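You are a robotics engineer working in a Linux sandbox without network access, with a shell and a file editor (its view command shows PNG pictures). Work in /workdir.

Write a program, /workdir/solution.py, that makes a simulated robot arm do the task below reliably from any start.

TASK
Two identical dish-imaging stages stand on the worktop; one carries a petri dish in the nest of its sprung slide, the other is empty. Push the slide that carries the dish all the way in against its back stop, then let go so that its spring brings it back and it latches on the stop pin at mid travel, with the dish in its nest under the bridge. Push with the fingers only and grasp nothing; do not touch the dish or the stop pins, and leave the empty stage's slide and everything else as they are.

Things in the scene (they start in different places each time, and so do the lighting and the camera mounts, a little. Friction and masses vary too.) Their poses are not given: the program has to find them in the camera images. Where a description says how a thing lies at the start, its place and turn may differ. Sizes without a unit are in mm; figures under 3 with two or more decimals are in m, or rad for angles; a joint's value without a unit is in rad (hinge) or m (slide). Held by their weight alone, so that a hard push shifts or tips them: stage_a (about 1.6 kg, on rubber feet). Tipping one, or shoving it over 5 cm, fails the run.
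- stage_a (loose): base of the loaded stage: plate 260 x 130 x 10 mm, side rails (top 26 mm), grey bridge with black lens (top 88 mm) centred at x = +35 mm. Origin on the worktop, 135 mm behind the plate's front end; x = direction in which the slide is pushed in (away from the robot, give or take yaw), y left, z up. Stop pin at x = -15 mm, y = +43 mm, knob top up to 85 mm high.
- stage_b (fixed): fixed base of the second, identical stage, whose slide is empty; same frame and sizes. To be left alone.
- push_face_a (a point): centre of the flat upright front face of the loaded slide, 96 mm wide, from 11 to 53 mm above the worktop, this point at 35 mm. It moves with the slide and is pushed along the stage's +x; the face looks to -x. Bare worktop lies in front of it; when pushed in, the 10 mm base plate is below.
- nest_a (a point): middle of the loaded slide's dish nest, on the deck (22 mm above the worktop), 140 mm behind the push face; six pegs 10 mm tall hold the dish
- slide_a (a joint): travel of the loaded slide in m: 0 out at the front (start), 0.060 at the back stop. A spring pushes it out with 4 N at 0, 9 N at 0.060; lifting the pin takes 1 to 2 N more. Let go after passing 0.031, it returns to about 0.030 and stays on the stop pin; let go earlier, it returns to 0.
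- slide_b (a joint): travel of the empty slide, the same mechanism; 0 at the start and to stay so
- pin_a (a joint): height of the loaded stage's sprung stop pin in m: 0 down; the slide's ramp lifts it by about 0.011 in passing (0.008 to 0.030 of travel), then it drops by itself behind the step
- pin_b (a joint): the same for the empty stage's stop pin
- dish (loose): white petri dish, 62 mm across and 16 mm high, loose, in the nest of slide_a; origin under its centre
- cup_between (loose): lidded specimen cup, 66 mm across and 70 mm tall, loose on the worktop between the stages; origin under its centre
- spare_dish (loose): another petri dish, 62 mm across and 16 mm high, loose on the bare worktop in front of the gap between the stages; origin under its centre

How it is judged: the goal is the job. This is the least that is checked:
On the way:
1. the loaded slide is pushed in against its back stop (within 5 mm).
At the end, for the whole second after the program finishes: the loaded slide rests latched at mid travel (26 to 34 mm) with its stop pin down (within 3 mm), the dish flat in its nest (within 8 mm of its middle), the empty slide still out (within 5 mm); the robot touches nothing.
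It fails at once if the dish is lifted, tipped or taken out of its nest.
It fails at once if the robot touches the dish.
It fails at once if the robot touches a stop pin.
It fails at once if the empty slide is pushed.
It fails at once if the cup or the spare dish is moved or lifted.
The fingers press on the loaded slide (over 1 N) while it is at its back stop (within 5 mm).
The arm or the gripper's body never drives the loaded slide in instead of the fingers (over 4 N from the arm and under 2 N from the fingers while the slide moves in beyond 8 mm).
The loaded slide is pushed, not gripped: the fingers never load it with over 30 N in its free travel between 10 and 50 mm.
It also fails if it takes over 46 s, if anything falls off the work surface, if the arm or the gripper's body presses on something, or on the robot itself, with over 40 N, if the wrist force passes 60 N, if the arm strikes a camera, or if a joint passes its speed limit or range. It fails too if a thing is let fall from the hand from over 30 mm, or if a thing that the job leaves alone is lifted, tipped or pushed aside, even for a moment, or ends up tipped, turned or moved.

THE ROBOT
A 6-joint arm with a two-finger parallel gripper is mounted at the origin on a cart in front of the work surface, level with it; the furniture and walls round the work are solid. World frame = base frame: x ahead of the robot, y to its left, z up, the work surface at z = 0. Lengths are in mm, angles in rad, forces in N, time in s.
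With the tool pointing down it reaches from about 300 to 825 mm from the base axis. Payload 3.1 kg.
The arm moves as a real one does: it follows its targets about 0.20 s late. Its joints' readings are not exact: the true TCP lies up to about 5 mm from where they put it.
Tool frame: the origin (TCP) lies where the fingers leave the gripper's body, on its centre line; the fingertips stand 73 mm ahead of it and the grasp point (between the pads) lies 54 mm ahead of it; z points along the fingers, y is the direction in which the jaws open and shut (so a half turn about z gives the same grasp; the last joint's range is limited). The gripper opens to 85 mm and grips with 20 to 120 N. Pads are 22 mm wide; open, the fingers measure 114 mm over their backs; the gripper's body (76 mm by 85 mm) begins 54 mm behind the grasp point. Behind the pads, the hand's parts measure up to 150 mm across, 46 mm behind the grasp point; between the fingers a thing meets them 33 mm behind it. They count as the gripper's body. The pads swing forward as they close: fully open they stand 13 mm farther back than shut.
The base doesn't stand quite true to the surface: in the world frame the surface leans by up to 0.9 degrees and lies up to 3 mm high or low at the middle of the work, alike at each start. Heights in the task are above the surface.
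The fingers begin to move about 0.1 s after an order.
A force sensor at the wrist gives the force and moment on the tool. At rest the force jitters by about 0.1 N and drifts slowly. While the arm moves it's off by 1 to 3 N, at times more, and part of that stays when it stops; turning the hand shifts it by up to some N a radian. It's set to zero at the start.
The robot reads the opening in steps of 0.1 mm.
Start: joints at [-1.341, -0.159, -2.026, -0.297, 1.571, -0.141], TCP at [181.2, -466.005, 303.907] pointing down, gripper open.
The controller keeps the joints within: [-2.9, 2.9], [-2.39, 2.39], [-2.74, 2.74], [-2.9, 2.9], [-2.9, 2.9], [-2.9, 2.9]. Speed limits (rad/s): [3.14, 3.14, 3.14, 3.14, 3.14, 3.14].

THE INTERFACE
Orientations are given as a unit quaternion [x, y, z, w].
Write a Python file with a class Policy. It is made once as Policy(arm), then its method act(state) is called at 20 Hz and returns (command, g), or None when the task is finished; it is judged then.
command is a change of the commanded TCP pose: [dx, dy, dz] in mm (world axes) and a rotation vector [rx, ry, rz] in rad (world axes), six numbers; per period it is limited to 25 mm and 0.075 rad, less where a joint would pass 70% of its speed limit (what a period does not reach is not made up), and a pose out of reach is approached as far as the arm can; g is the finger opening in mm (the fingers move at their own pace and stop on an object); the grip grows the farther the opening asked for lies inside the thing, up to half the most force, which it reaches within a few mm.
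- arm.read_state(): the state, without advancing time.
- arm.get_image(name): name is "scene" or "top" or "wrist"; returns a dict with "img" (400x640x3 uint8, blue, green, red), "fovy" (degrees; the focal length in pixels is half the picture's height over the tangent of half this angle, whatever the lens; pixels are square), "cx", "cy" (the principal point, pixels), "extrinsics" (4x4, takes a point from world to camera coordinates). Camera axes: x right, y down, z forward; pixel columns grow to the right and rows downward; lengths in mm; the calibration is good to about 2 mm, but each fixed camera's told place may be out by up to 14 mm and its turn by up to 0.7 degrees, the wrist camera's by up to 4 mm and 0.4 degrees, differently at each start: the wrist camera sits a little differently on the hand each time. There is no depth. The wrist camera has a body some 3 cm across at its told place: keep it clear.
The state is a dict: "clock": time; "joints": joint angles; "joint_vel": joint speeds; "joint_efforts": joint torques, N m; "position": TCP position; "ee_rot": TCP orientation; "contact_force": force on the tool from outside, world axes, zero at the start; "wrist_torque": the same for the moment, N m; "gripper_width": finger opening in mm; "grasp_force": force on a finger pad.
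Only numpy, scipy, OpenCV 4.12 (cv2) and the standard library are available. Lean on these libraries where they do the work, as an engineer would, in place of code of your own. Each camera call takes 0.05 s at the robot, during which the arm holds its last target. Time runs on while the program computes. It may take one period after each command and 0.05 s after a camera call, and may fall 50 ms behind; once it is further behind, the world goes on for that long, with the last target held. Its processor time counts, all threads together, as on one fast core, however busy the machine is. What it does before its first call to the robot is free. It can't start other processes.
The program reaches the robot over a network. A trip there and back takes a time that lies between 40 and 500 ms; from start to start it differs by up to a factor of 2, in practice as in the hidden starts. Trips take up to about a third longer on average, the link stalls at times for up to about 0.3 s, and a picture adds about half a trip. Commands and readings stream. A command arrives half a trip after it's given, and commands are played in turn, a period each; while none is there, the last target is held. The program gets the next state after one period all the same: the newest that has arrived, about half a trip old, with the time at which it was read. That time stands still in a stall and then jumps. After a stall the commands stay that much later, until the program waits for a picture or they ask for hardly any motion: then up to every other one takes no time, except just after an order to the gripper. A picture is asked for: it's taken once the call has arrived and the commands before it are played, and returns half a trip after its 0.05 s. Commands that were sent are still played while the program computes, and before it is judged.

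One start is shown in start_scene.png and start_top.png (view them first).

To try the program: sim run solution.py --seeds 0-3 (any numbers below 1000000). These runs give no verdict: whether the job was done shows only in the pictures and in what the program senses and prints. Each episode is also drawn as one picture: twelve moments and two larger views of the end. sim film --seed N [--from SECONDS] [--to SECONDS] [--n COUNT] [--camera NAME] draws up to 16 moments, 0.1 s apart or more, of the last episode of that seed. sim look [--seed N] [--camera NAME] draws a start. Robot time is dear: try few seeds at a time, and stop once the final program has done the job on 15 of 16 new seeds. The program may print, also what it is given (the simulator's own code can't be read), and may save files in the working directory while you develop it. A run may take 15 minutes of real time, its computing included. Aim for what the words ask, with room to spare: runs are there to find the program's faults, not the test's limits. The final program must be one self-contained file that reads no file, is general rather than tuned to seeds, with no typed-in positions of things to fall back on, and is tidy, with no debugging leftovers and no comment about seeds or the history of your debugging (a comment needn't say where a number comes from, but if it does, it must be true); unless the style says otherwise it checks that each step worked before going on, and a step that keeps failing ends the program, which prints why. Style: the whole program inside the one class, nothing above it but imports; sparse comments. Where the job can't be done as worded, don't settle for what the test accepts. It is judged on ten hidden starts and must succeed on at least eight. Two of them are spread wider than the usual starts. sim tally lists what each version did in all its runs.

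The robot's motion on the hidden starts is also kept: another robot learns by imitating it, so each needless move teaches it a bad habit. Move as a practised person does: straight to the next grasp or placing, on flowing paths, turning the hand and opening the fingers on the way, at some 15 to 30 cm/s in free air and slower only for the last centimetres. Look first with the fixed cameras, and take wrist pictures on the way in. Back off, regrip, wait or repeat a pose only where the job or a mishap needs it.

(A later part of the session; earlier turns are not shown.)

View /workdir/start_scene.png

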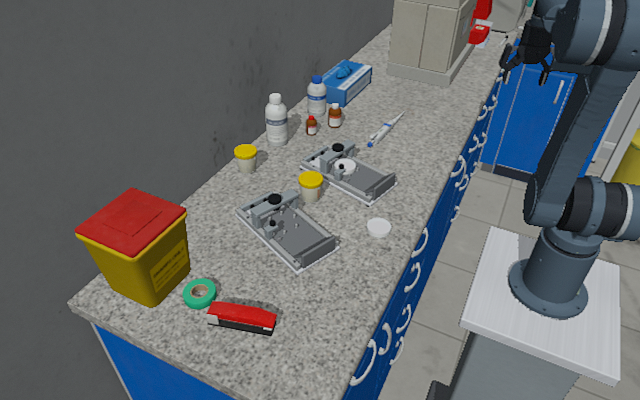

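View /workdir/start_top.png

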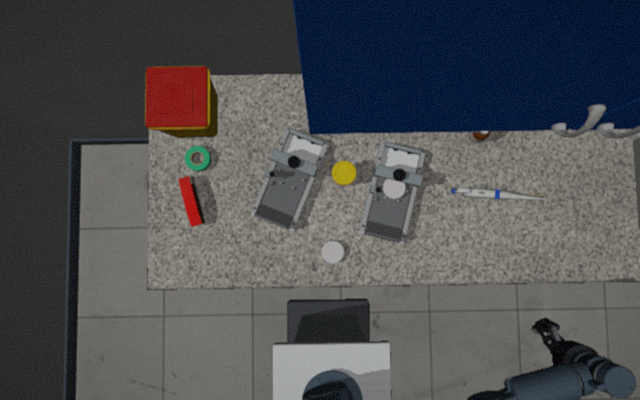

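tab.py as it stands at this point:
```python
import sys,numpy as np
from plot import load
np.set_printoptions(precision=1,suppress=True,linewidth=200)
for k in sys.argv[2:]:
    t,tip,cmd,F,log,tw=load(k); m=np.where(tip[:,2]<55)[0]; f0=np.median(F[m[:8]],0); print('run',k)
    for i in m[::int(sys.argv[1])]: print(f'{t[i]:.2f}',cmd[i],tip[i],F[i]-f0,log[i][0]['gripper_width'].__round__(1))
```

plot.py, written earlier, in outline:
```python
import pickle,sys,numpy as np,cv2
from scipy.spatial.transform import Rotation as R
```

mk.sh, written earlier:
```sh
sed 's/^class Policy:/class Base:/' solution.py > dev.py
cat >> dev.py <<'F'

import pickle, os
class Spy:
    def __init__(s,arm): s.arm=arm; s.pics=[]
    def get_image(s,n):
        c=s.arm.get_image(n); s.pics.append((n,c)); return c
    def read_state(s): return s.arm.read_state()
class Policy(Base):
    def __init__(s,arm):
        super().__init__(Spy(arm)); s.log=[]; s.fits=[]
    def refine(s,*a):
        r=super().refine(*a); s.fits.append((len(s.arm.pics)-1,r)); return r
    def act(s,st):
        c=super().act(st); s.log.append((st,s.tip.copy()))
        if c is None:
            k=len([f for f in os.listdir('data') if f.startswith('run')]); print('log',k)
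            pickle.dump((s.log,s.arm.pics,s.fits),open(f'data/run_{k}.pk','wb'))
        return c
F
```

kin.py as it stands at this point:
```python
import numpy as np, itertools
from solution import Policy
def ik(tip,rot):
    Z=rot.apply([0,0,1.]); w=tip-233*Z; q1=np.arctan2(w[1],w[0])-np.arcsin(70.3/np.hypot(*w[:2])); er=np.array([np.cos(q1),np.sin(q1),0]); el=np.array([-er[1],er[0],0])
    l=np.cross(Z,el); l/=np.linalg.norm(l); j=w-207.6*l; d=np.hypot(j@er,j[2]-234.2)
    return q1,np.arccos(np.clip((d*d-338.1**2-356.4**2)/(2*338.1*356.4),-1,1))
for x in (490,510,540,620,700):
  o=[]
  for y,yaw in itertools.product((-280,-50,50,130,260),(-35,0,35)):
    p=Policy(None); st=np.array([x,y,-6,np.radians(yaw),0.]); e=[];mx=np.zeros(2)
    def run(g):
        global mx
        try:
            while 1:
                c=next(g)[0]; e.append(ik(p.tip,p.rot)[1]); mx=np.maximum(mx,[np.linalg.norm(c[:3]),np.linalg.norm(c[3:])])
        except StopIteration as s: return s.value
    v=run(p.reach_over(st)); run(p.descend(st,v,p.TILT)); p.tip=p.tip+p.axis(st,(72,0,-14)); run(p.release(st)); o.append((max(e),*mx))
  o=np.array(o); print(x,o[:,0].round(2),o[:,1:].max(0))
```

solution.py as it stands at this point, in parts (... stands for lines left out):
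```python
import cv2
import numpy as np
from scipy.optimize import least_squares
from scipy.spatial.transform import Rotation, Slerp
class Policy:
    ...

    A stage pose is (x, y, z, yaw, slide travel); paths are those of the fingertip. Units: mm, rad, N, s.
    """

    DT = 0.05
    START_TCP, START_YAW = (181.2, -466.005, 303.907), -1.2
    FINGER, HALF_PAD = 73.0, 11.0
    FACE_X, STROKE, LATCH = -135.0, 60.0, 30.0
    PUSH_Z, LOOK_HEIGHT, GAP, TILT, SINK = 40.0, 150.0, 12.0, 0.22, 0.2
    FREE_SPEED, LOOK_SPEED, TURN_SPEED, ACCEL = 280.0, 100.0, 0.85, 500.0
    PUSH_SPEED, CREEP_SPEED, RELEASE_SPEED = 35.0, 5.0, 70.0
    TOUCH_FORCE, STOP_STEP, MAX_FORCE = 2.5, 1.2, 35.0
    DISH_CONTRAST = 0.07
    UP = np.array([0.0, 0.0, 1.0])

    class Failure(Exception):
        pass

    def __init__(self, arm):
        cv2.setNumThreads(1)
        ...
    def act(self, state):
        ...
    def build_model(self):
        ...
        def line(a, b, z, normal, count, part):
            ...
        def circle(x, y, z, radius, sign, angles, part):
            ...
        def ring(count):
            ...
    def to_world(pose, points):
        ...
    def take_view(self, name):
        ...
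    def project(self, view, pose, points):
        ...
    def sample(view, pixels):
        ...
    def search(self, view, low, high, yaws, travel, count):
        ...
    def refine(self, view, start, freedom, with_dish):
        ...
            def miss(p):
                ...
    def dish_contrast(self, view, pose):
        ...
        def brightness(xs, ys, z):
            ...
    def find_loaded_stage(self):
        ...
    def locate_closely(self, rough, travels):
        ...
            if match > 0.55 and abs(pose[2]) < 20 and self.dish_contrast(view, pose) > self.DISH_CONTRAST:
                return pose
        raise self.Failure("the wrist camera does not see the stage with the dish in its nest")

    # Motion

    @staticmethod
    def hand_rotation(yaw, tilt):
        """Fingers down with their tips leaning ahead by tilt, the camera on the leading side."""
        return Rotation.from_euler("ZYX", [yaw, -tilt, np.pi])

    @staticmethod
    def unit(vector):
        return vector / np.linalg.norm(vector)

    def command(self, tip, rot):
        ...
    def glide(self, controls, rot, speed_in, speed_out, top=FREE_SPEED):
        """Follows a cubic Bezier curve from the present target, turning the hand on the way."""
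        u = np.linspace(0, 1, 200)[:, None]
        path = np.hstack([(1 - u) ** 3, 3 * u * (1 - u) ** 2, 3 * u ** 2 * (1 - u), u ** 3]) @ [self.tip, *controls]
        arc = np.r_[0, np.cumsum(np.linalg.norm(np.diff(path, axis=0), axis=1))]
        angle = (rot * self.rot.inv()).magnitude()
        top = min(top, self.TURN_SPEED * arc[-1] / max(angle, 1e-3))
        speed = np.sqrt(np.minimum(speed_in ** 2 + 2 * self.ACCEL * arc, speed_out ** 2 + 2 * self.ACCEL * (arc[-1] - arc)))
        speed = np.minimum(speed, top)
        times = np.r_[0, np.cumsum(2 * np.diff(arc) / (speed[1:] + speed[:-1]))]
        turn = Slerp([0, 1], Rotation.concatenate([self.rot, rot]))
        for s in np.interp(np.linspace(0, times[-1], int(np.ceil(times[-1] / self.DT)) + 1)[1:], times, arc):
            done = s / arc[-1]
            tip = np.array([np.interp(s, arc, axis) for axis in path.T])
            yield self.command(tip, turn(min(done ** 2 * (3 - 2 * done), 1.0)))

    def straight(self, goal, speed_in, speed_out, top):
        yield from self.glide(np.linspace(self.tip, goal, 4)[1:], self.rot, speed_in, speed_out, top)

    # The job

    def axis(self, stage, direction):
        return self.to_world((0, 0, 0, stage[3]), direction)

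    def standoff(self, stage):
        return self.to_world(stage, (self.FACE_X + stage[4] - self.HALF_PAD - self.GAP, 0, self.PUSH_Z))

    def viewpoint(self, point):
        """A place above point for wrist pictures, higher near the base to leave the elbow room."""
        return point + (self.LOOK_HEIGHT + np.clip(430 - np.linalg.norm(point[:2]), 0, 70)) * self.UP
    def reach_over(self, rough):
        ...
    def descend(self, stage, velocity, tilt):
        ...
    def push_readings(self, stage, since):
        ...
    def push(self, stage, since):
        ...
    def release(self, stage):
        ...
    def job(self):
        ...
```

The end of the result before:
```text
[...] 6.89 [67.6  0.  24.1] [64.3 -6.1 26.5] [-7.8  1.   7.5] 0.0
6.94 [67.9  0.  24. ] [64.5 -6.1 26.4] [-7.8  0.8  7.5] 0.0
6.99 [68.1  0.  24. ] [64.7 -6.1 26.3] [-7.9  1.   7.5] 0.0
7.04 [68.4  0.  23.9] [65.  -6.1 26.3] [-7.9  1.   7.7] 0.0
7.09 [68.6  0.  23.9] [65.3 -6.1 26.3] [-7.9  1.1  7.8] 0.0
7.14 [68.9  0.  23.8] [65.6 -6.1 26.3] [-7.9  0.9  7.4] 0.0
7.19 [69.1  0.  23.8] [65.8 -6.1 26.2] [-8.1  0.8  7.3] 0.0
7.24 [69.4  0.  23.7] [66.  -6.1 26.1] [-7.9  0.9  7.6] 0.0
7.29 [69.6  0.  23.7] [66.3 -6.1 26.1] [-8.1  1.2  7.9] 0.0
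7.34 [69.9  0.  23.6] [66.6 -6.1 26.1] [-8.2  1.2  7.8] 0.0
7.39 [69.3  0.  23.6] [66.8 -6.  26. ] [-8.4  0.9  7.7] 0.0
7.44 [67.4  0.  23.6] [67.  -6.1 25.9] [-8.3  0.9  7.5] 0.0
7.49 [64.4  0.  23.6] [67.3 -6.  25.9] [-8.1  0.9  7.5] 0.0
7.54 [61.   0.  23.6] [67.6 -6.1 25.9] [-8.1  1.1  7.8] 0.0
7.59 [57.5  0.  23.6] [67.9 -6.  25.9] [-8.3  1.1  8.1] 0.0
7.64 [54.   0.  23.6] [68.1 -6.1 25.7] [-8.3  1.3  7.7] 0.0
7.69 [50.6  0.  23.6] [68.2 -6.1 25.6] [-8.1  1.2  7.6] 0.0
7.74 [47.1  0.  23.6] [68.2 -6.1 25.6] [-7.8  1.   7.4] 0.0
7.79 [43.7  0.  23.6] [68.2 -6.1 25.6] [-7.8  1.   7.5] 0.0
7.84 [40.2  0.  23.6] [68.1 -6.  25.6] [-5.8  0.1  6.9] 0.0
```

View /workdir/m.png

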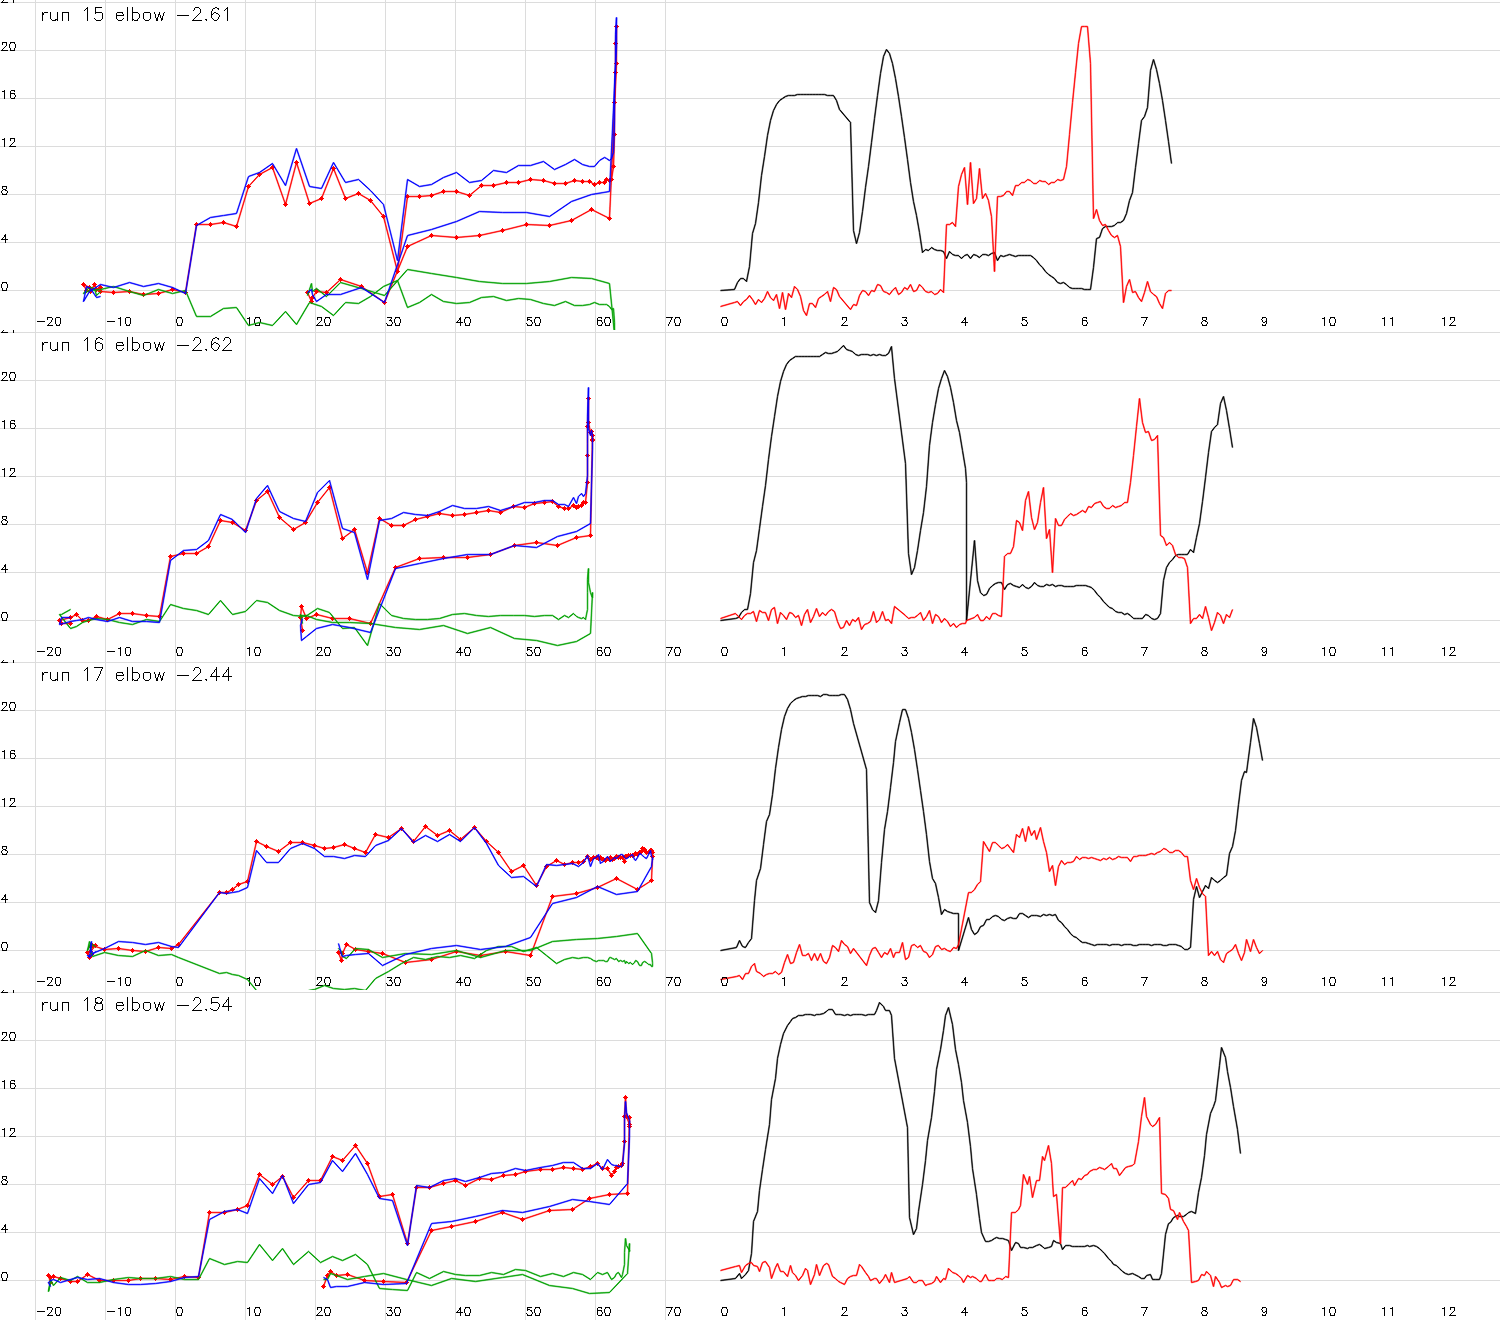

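```bash
cd /workdir; python3 - <<'E'
s=open('solution.py').read()
s=s.replace('''    FACE_X, STROKE, LATCH = -135.0, 60.0, 30.0
    PUSH_Z, LOOK_HEIGHT, GAP, TILT, SINK = 40.0, 150.0, 12.0, 0.22, 0.2
''','''    FACE_X, FACE_TOP, STROKE, LATCH = -135.0, 53.0, 60.0, 30.0
    LOOK_HEIGHT, LOOK_LEAN = 150.0, -0.22
    PUSH_Z, GAP, SINK, PUSH_LEANS = 42.0, 12.0, 0.2, (0.13, 0.26)
''')
s=s.replace('''    def hand_rotation(yaw, tilt):
        """Fingers down with their tips leaning ahead by tilt, the camera on the leading side."""
        return Rotation.from_euler("ZYX", [yaw, -tilt, np.pi])''','''    def hand_rotation(yaw, lean):
        """Fingers down, the hand leaning ahead of their tips by lean, the camera on the leading side."""
        return Rotation.from_euler("ZYX", [yaw, lean, np.pi])''')
s=s[:s.index("    def standoff(")]+'''    def standoff(self, stage, lean):
        """The fingertip's place with the side of the pads GAP short of the face's top edge."""
        setback = self.GAP + self.HALF_PAD / np.cos(lean) + (self.FACE_TOP - self.PUSH_Z) * np.tan(lean)
        return self.to_world(stage, (self.FACE_X + stage[4] - setback, 0, self.PUSH_Z))

    def travel_at(self, tips, stage, lean):
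        """The slide travel at which the face meets the fingers."""
        return (tips - self.standoff(stage, lean)) @ self.axis(stage, (1, 0, -np.tan(lean))) + stage[4] - self.GAP

    def viewpoint(self, point):
        """A place above point for wrist pictures, higher near the base to leave the elbow room."""
        return point + (self.LOOK_HEIGHT + np.clip(430 - np.linalg.norm(point[:2]), 0, 70)) * self.UP

    def reach_over(self, rough):
        """Swings to a viewpoint on the way down to the push face; returns the velocity there."""
        goal, left = self.standoff(rough, 0), self.axis(rough, (0, 1, 0))
        look = self.viewpoint(goal) + 0.12 * ((self.tip - goal) @ left) * left
        heading = self.unit(self.unit(look - self.tip) + 1.5 * self.unit(goal - look))
        swing = (self.tip + look) / 2
        swing[:2] *= max(1.0, 440 / np.linalg.norm(swing[:2]))
        rot = self.hand_rotation(rough[3], self.LOOK_LEAN)
        yield from self.glide([swing, look - 60 * heading, look], rot, 0, self.LOOK_SPEED)
        return self.LOOK_SPEED * heading

    def descend(self, stage, lean, velocity):
        goal = self.standoff(stage, lean)
        controls = [self.tip + 0.5 * velocity, goal - 15 * self.axis(stage, (1, 0, 0)), goal]
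        yield from self.glide(controls, self.hand_rotation(stage[3], lean), np.linalg.norm(velocity), self.PUSH_SPEED)

    def push_readings(self, stage, lean, since):
        """Travel and pushing force from the last reading in free air on, the force zeroed there."""
        _, tips, forces = map(np.array, zip(*self.history[since:]))
        travel, force = self.travel_at(tips, stage, lean), -forces @ self.axis(stage, (1, 0, 0))
        first = np.flatnonzero((travel < stage[4] - 8) | (tips[:, 2] > stage[2] + self.FACE_TOP + 10))[-1]
        return travel[first:], force[first:] - np.median(force[max(first - 5, 0):first + 1])

    def push(self, stage, lean, since):
        """Pushes until the back stop is felt; returns whether it was, and the travel pushed through."""
        # The spring is strong enough to shove the stage. Leaning fingers that sink along the face
        # press the stage down on its feet, the more so the harder they push.
        direction = self.axis(stage, (1, 0, -self.SINK))
        deadline, depth = self.state["clock"] + 9, 0.0
        while self.state["clock"] < deadline:
            travel, force = self.push_readings(stage, lean, since)
            target = self.travel_at(self.tip, stage, lean)
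            pressed = force > self.TOUCH_FORCE
            touch = np.flatnonzero(pressed[1:-2] & pressed[2:-1] & pressed[3:])
            if touch.size:
                free, loaded = travel[touch[0]:touch[0] + 2]
                error = min((free + loaded) / 2, free + 1) - stage[4]
                travel, target = travel - error, target - error
                depth = travel[-1]
            elif travel[-1] > stage[4] + 20:
                break
            spring = force[(travel > depth - 8) & (travel < depth - 1)]
            if depth > self.STROKE - 2 and spring.size and force[-2:].min() > np.median(spring) + self.STOP_STEP:
                return True, depth
            if target > self.STROKE + 10 or force[-2:].min() > self.MAX_FORCE:
                break
            speed = np.clip(4 * (self.STROKE + 1 - target), self.CREEP_SPEED, self.PUSH_SPEED)
            yield self.command(self.tip + speed * self.DT * direction, self.rot)
        return False, depth

    def release(self, stage):
        """Backs off so that the slide settles gently on its pin, then lifts clear."""
        back = -self.axis(stage, (1, 0, 0))
        clear = self.tip + (self.STROKE - self.LATCH + 10) * back
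        yield from self.straight(clear, 0, self.RELEASE_SPEED, self.RELEASE_SPEED)
        above = self.viewpoint(clear)
        yield from self.glide([clear + 20 * back, above - 70 * self.UP, above],
                              self.hand_rotation(stage[3], self.LOOK_LEAN), self.RELEASE_SPEED, 0)

    def job(self):
        rough = self.find_loaded_stage()
        velocity = yield from self.reach_over(rough)
        stage = start = yield from self.locate_closely(rough, [0])
        for lean in self.PUSH_LEANS:
            since, before = len(self.history) - 1, stage
            yield from self.descend(before, lean, velocity)
            felt, depth = yield from self.push(before, lean, since)
            yield from self.release(before)
            stage = yield from self.locate_closely(before, [self.LATCH, 0])
            # Whatever the stage itself gave way is missing from the slide's travel.
            reached = depth - (stage[:3] - before[:3]) @ self.axis(stage, (1, 0, 0))
            shift = np.linalg.norm(stage[:2] - start[:2])
            outcome = (f"slide pushed to {reached:.1f} mm, back stop {'felt' if felt else 'not felt'}, "
                       f"now at rest at {stage[4]:.1f} mm, stage shifted by {shift:.1f} mm")
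            if reached > self.STROKE - (3.5 if felt else 1) and abs(stage[4] - self.LATCH) < 4:
                print("Done:", outcome)
                return
            if shift > self.MAX_SHIFT:
                break
            print("Not there yet:", outcome)
            velocity = np.zeros(3)
        raise self.Failure(outcome)
'''
s=s.replace("    DISH_CONTRAST = 0.07\n","    DISH_CONTRAST, MAX_SHIFT = 0.07, 40.0\n")
open('solution.py','w').write(s)
E
sed -i 's/p.descend(st,v,p.TILT)/p.descend(st,.13,v)/' kin.py; python3 kin.py; sh mk.sh; sim run dev.py --seeds 101,103,4 | grep -v drawn;  cp dev.py dev2.py; echo "    PUSH_SPEED=20.0" >> dev2.py;  sim run dev2.py --seeds 101,4 | grep -v drawn; python3 plot.py 19 20 21 22 23
```

View /workdir/m.png

```text
490 [2.56 2.44 2.21 2.62 2.68 2.58 2.6  2.68 2.63 2.59 2.62 2.61 2.56 2.6
 2.55] [14.24048258  0.06360211]
510 [2.54 2.4  2.16 2.6  2.62 2.52 2.59 2.62 2.57 2.59 2.59 2.56 2.55 2.6
 2.51] [14.17264079  0.06325715]
540 [2.48 2.34 2.09 2.59 2.57 2.43 2.58 2.57 2.5  2.56 2.57 2.51 2.53 2.56
 2.44] [14.1944699   0.06354528]
620 [2.28 2.15 2.04 2.45 2.41 2.23 2.47 2.43 2.3  2.47 2.45 2.33 2.47 2.46
 2.37] [14.02495861  0.06336595]
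700 [2.16 2.07 2.03 2.35 2.27 2.16 2.38 2.33 2.23 2.4  2.35 2.28 2.41 2.38
 2.32] [14.00418798  0.06299151]
seed 101: ran (9.57 s, 0.08 s of it while the program computed)
  peaks (forces smoothed over 0.04 s; joint_speed as a share of its limit): {'wrist_N': 16.5, 'joint_speed': 0.22}
  printed:
    Done: slide pushed to 59.6 mm, back stop felt, now at rest at 30.0 mm, stage shifted by 1.7 mm
    log 20
seed 103: ran (9.13 s, 0.09 s of it while the program computed)
  peaks (forces smoothed over 0.04 s; joint_speed as a share of its limit): {'wrist_N': 33.71, 'joint_speed': 0.26}
  printed:
    Done: slide pushed to 61.3 mm, back stop felt, now at rest at 30.4 mm, stage shifted by 1.0 mm
    log 19
seed 4: ran (10.03 s, 0.09 s of it while the program computed)
  peaks (forces smoothed over 0.04 s; joint_speed as a share of its limit): {'wrist_N': 29.67, 'joint_speed': 0.27}
  printed:
    Done: slide pushed to 59.2 mm, back stop felt, now at rest at 30.2 mm, stage shifted by 1.4 mm
    log 21
3 run
seed 101: ran (11.27 s, 0.08 s of it while the program computed)
  peaks (forces smoothed over 0.04 s; joint_speed as a share of its limit): {'wrist_N': 17.15, 'joint_speed': 0.22}
  printed:
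    Done: slide pushed to 59.9 mm, back stop felt, now at rest at 30.1 mm, stage shifted by 1.6 mm
    log 22
seed 4: ran (11.53 s, 0.09 s of it while the program computed)
  peaks (forces smoothed over 0.04 s; joint_speed as a share of its limit): {'wrist_N': 30.05, 'joint_speed': 0.26}
  printed:
    Done: slide pushed to 60.0 mm, back stop felt, now at rest at 30.4 mm, stage shifted by 1.3 mm
    log 23
2 run
```

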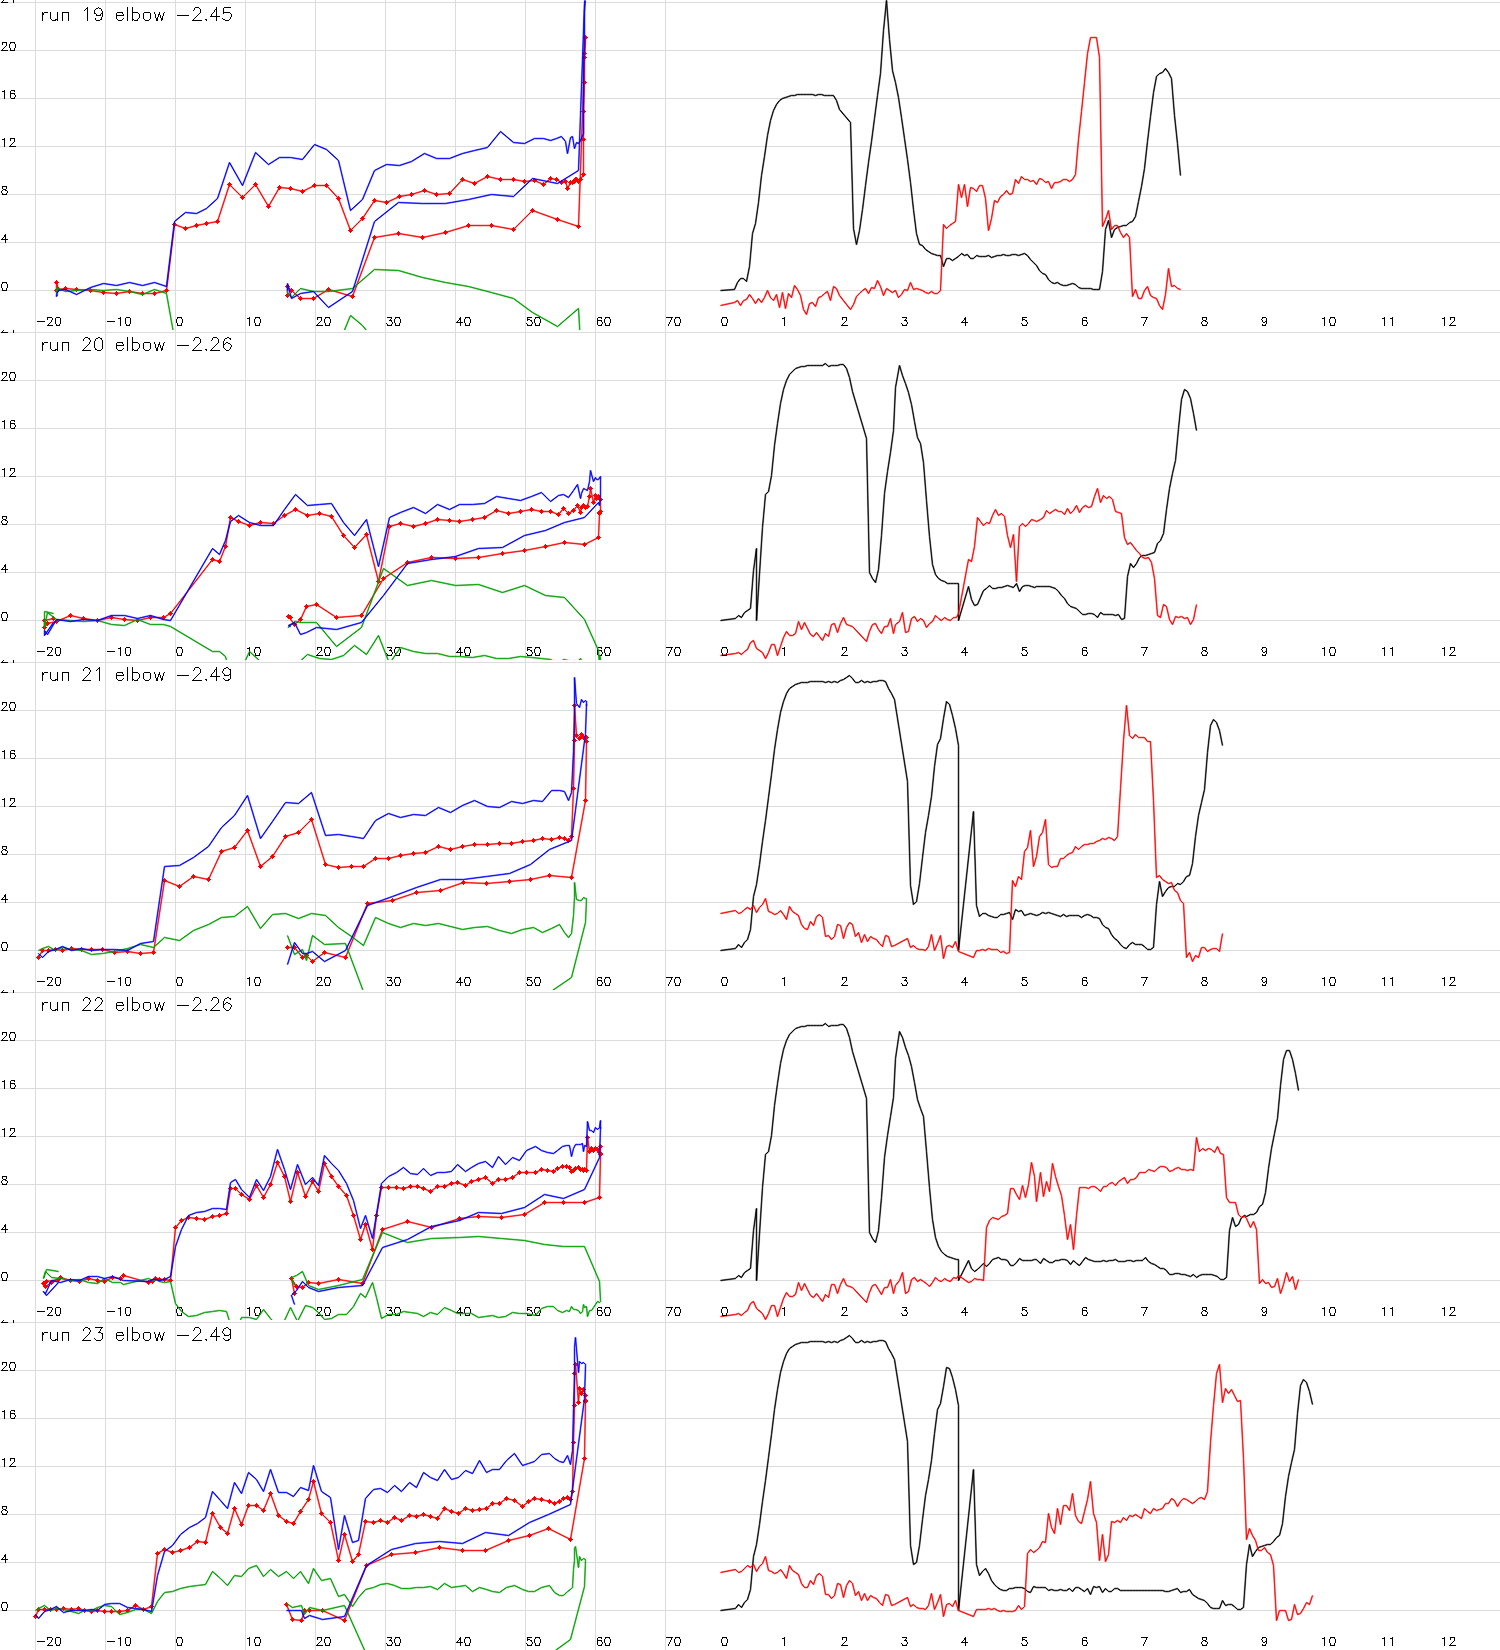

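```bash
cd /workdir; python3 tab.py 4 19 20 21; python3 - <<'E'
from plot import *
np.set_printoptions(precision=2,suppress=True)
for k in (15,18,19,20,21,14):
    t,tip,cmd,F,log,tw=load(k); m=np.where(tip[:,2]<52)[0]; i0=m[tip[m,0]<-6][-3:] if k!=14 else m[:3]
    if k==14: continue
    f0=np.mean([log[i][0]['contact_force'] for i in i0],0); m0=np.mean([log[i][0]['wrist_torque'] for i in i0],0)
    o=[]
    for x in (12,35,55):
        i=m[np.argmax(tip[m,0]>x)]; s=log[i][0]; r=R.from_quat(s['ee_rot']).inv(); f=r.apply(s['contact_force']-f0); M=r.apply(s['wrist_torque']-m0)*1000
        o.append((round((M[1]+11*f[2])/f[0],1),round(s['grasp_force'],1)))
    st=[f[1][0] for f in pickle.load(open(f'data/run_{k}.pk','rb'))[2]][2]
    print(k,'lever z of contact, pad force',o,'push-radial angle',np.degrees(st[3]-np.arctan2(tw[i,1],tw[i,0])).round())
E
```

```text
run 19
3.17 [-8.3  0.  40.9] [-16.9   6.7  50.4] [-0.6 -0.1 -0.5] 0.0
3.38 [-1.3  0.  39.5] [-12.1   3.3  41.6] [ 0.  -0.1  0.1] 0.0
3.58 [ 5.7  0.  38.1] [-4.7  1.  40.1] [0.3 0.4 0.2] 0.0
3.77 [12.7  0.  36.7] [ 1.5 -0.1 38.7] [-5.1  4.   6.3] -0.0
3.98 [19.7  0.  35.3] [ 7.8 -1.  37.6] [-8.8  5.2 10.5] -0.0
4.17 [26.7  0.  33.9] [14.9 -1.7 36.6] [-8.5  4.4 10.9] -0.0
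4.38 [33.7  0.  32.5] [21.6 -2.4 35.3] [-8.7  4.8 11.6] -0.0
4.58 [40.7  0.  31.1] [28.5 -3.1 33.9] [-7.5  4.2  9.8] -0.0
4.78 [47.7  0.  29.7] [35.6 -3.7 33. ] [-8.3  4.8 11.2] -0.0
4.97 [54.   0.  28.5] [42.8 -4.2 32. ] [-8.9  4.2 11.5] -0.0
5.17 [56.9  0.  27.9] [49.9 -4.7 31.1] [-9.   4.5 12. ] -0.0
5.38 [58.1  0.  27.7] [54.4 -5.  30.4] [-9.2  5.  12.5] -0.0
5.58 [59.1  0.  27.5] [56.4 -5.2 30. ] [-8.9  4.7 12.5] -0.0
5.78 [60.1  0.  27.3] [57.3 -5.4 29.7] [-9.2  5.  12.1] -0.0
5.97 [61.1  0.  27.1] [58.4 -5.4 29.6] [-12.5   6.6  15.8] -0.0
6.17 [52.2  0.  27.1] [58.6 -5.5 29.4] [-21.   11.2  24.5] -0.0
6.38 [38.4  0.  27.1] [57.6 -5.4 29.2] [-5.3  1.5  9.8] 0.0
6.58 [24.6  0.  27.1] [45.2 -5.8 27.8] [-5.3  0.2  7.8] 0.0
6.78 [12.9  0.  39. ] [32.  -5.7 27.9] [-4.7 -1.6  7.1] 0.0
6.97 [13.7  0.  77.2] [19.7 -3.  32.8] [ 0.7  0.1 -0.3] 0.0
run 20
3.44 [-8.3  0.  40.9] [-18.6   0.7  51.4] [ 0.7  0.5 -0.9] 0.0
3.64 [-1.3  0.  39.5] [-13.    0.6  42.3] [-0.1  0.   0. ] 0.0
3.84 [ 5.7  0.  38.1] [-5.4  0.2 40.4] [ 0.1 -0.1  0.1] 0.0
3.97 [12.7  0.  36.7] [-0.7  0.  39.7] [-0.6  0.4 -0. ] 0.0
4.24 [19.7  0.  35.3] [ 7.2 -0.5 38.9] [-6.1  2.9  6.6] -0.0
4.44 [26.7  0.  33.9] [12.2 -0.9 38.5] [-8.1  3.4  7.9] -0.0
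4.64 [33.7  0.  32.5] [19.  -1.5 37.5] [-8.7  2.7  9.5] -0.0
4.84 [40.7  0.  31.1] [25.7 -2.3 36.1] [-6.  2.  7.] -0.0
5.04 [47.7  0.  29.7] [32.3 -3.  34.6] [-8.   2.2  8.9] -0.0
5.24 [54.4  0.  28.4] [39.2 -3.5 33.4] [-8.3  2.9  9.2] -0.0
5.44 [57.6  0.  27.8] [46.  -4.1 32. ] [-9.1  3.1 10.3] -0.0
5.64 [58.9  0.  27.5] [52.4 -4.7 30.8] [-9.1  3.1 10.6] -0.0
5.84 [59.9  0.  27.3] [56.2 -5.  30. ] [-8.9  3.2 10.2] 0.0
6.04 [60.9  0.  27.1] [58.1 -5.2 29.7] [-9.4  3.3 10.5] -0.0
6.24 [61.9  0.  26.9] [59.3 -5.2 29.5] [-10.3   3.8  11.6] -0.0
6.44 [53.   0.  26.9] [60.3 -5.7 29.5] [-10.1   3.5  11.7] -0.0
6.64 [39.2  0.  26.9] [60.6 -6.1 29.1] [-9.   2.8  9.6] 0.0
6.84 [25.3  0.  26.9] [55.7 -5.6 27.3] [-6.4 -2.   8.1] 0.0
7.04 [13.7  0.  38.8] [43.4 -5.2 26.8] [-5.2 -3.1  6. ] 0.0
7.24 [14.5  0.  77. ] [29.7 -4.6 26.6] [-3.5 -4.4  2. ] -0.0
7.44 [ 19.4   0.  127.5] [18.7 -0.9 36.6] [-1.1  0.1 -1. ] 0.0
run 21
4.22 [-6.5 -0.  40.6] [-19.5  -3.4  51.1] [ 0.6  0.  -0.3] 0.0
4.42 [ 0.5 -0.  39.2] [-16.   -0.6  44.9] [ 0.  -0.2  0.3] 0.0
4.62 [ 7.5 -0.  37.8] [-10.4   1.5  41.7] [-0.   0.3  0. ] 0.0
4.82 [14.5 -0.  36.4] [-3.  1. 40.] [ 0.2 -0.2  0.7] 0.0
5.02 [21.5 -0.  35. ] [ 4.8  1.1 39.5] [-5.9 -2.1  8.6] 0.0
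5.22 [28.5 -0.  33.6] [12.2  1.5 38.6] [-7.  -1.8  9.3] 0.0
5.42 [35.5 -0.  32.2] [19.6  1.8 37.6] [-10.9  -3.   13.1] 0.0
5.62 [42.5 -0.  30.8] [27.   2.1 36.3] [-6.9 -0.3  9.3] 0.0
5.82 [49.5 -0.  29.4] [34.   2.3 35.3] [-8.1 -2.2 11.3] 0.0
6.02 [54.1 -0.  28.5] [41.   2.6 34. ] [-8.6 -1.7 12. ] 0.0
6.22 [56.  -0.  28.1] [48.   2.8 32.8] [-8.9 -1.3 12.4] 0.0
6.42 [57.  -0.  27.9] [53.7  3.  31.7] [-9.2 -1.7 13.3] 0.0
6.62 [58.  -0.  27.7] [56.7  3.1 31.1] [-9.4 -1.4 13.1] 0.0
6.82 [52.7 -0.  27.7] [57.4  3.3 31. ] [-17.9  -4.2  20.5] 0.0
7.02 [38.9 -0.  27.7] [58.6  3.7 30.9] [-17.7  -4.3  20.8] 0.0
7.22 [25.1 -0.  27.7] [58.7  3.7 30.9] [-12.5  -2.3  18. ] 0.0
7.42 [11.5 -0.  33.3] [47.7  1.8 27.8] [-5.7  4.7  6.4] -0.0
7.62 [ 9.9 -0.  66.4] [34.5  1.2 27.5] [-4.8  4.2  5.2] -0.0
7.82 [ 14.7  -0.  116.7] [21.3 -3.1 29.1] [ 0.2 -0.5 -1. ] 0.0
8.02 [ 17.6  -0.  155.7] [17.  -4.9 53.4] [-0.2  0.4  0.6] 0.0
15 lever z of contact, pad force [(np.float64(178.5), 4.8), (np.float64(183.5), 3.9), (np.float64(189.9), 4.6)] push-radial angle 29.0
18 lever z of contact, pad force [(np.float64(185.9), 4.4), (np.float64(192.5), 3.9), (np.float64(187.6), 4.6)] push-radial angle -46.0
19 lever z of contact, pad force [(np.float64(174.1), 4.2), (np.float64(166.5), 4.8), (np.float64(167.6), 5.3)] push-radial angle 30.0
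20 lever z of contact, pad force [(np.float64(173.7), 4.4), (np.float64(174.7), 4.5), (np.float64(170.1), 5.2)] push-radial angle 21.0
21 lever z of contact, pad force [(np.float64(179.9), 4.2), (np.float64(169.1), 4.7), (np.float64(167.7), 5.4)] push-radial angle -27.0
```

```bash
cd /workdir; python3 - <<'E'
s=open('solution.py').read()
s=s.replace("(0.13, 0.26)","(0.16, 0.28)")
s=s.replace("RELEASE_SPEED = 35.0, 5.0, 70.0","RELEASE_SPEED, MAX_LEAD = 35.0, 5.0, 70.0, 3.5")
s=s.replace('''            yield self.command(self.tip + speed * self.DT * direction, self.rot)
''','''            # At the stop the target stays close to the reading, so late readings cannot build up force.
            step = np.clip(max(self.STROKE, depth + self.MAX_LEAD) - target, 0, speed * self.DT)
            yield self.command(self.tip + step * direction, self.rot)
''')
s=s.replace('''        speed = np.sqrt(np.minimum(speed_in ** 2 + 2 * self.ACCEL * arc, speed_out ** 2 + 2 * self.ACCEL * (arc[-1] - arc)))
        speed = np.minimum(speed, top)
''','''        rising = np.sqrt(speed_in ** 2 + 2 * self.ACCEL * arc)
        falling = np.sqrt(speed_out ** 2 + 2 * self.ACCEL * (arc[-1] - arc))
        speed = np.minimum(np.minimum(rising, falling), top)
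''')
s=s.replace("self.STROKE + 10 or","self.STROKE + 8 or")
open('solution.py','w').write(s)
E
sh mk.sh; sim run dev.py --seeds 200-205 | grep -v -e drawn -e printed; python3 plot.py 24 25 26 27 28 29
```

View /workdir/m.png

```text
seed 200: ran (9.69 s, 0.09 s of it while the program computed)
  peaks (forces smoothed over 0.04 s; joint_speed as a share of its limit): {'wrist_N': 36.56, 'joint_speed': 0.28}
    Done: slide pushed to 59.6 mm, back stop felt, now at rest at 29.9 mm, stage shifted by 2.9 mm
    log 24
seed 201: ran (9.67 s, 0.1 s of it while the program computed)
  peaks (forces smoothed over 0.04 s; joint_speed as a share of its limit): {'wrist_N': 22.04, 'joint_speed': 0.24}
    Done: slide pushed to 59.9 mm, back stop felt, now at rest at 30.5 mm, stage shifted by 0.9 mm
    log 26
seed 202: ran (9.68 s, 0.09 s of it while the program computed)
  peaks (forces smoothed over 0.04 s; joint_speed as a share of its limit): {'wrist_N': 35.0, 'joint_speed': 0.24}
    Done: slide pushed to 60.1 mm, back stop felt, now at rest at 30.4 mm, stage shifted by 0.8 mm
    log 25
seed 203: ran (9.64 s, 0.09 s of it while the program computed)
  peaks (forces smoothed over 0.04 s; joint_speed as a share of its limit): {'wrist_N': 32.55, 'joint_speed': 0.29}
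    Done: slide pushed to 60.9 mm, back stop felt, now at rest at 30.2 mm, stage shifted by 2.5 mm
    log 27
seed 204: ran (9.84 s, 0.09 s of it while the program computed)
  peaks (forces smoothed over 0.04 s; joint_speed as a share of its limit): {'wrist_N': 31.06, 'joint_speed': 0.23}
    Done: slide pushed to 60.4 mm, back stop felt, now at rest at 29.8 mm, stage shifted by 0.8 mm
    log 28
seed 205: ran (9.62 s, 0.08 s of it while the program computed)
  peaks (forces smoothed over 0.04 s; joint_speed as a share of its limit): {'wrist_N': 28.5, 'joint_speed': 0.31}
    Done: slide pushed to 60.7 mm, back stop felt, now at rest at 29.6 mm, stage shifted by 1.9 mm
    log 29
6 run
```

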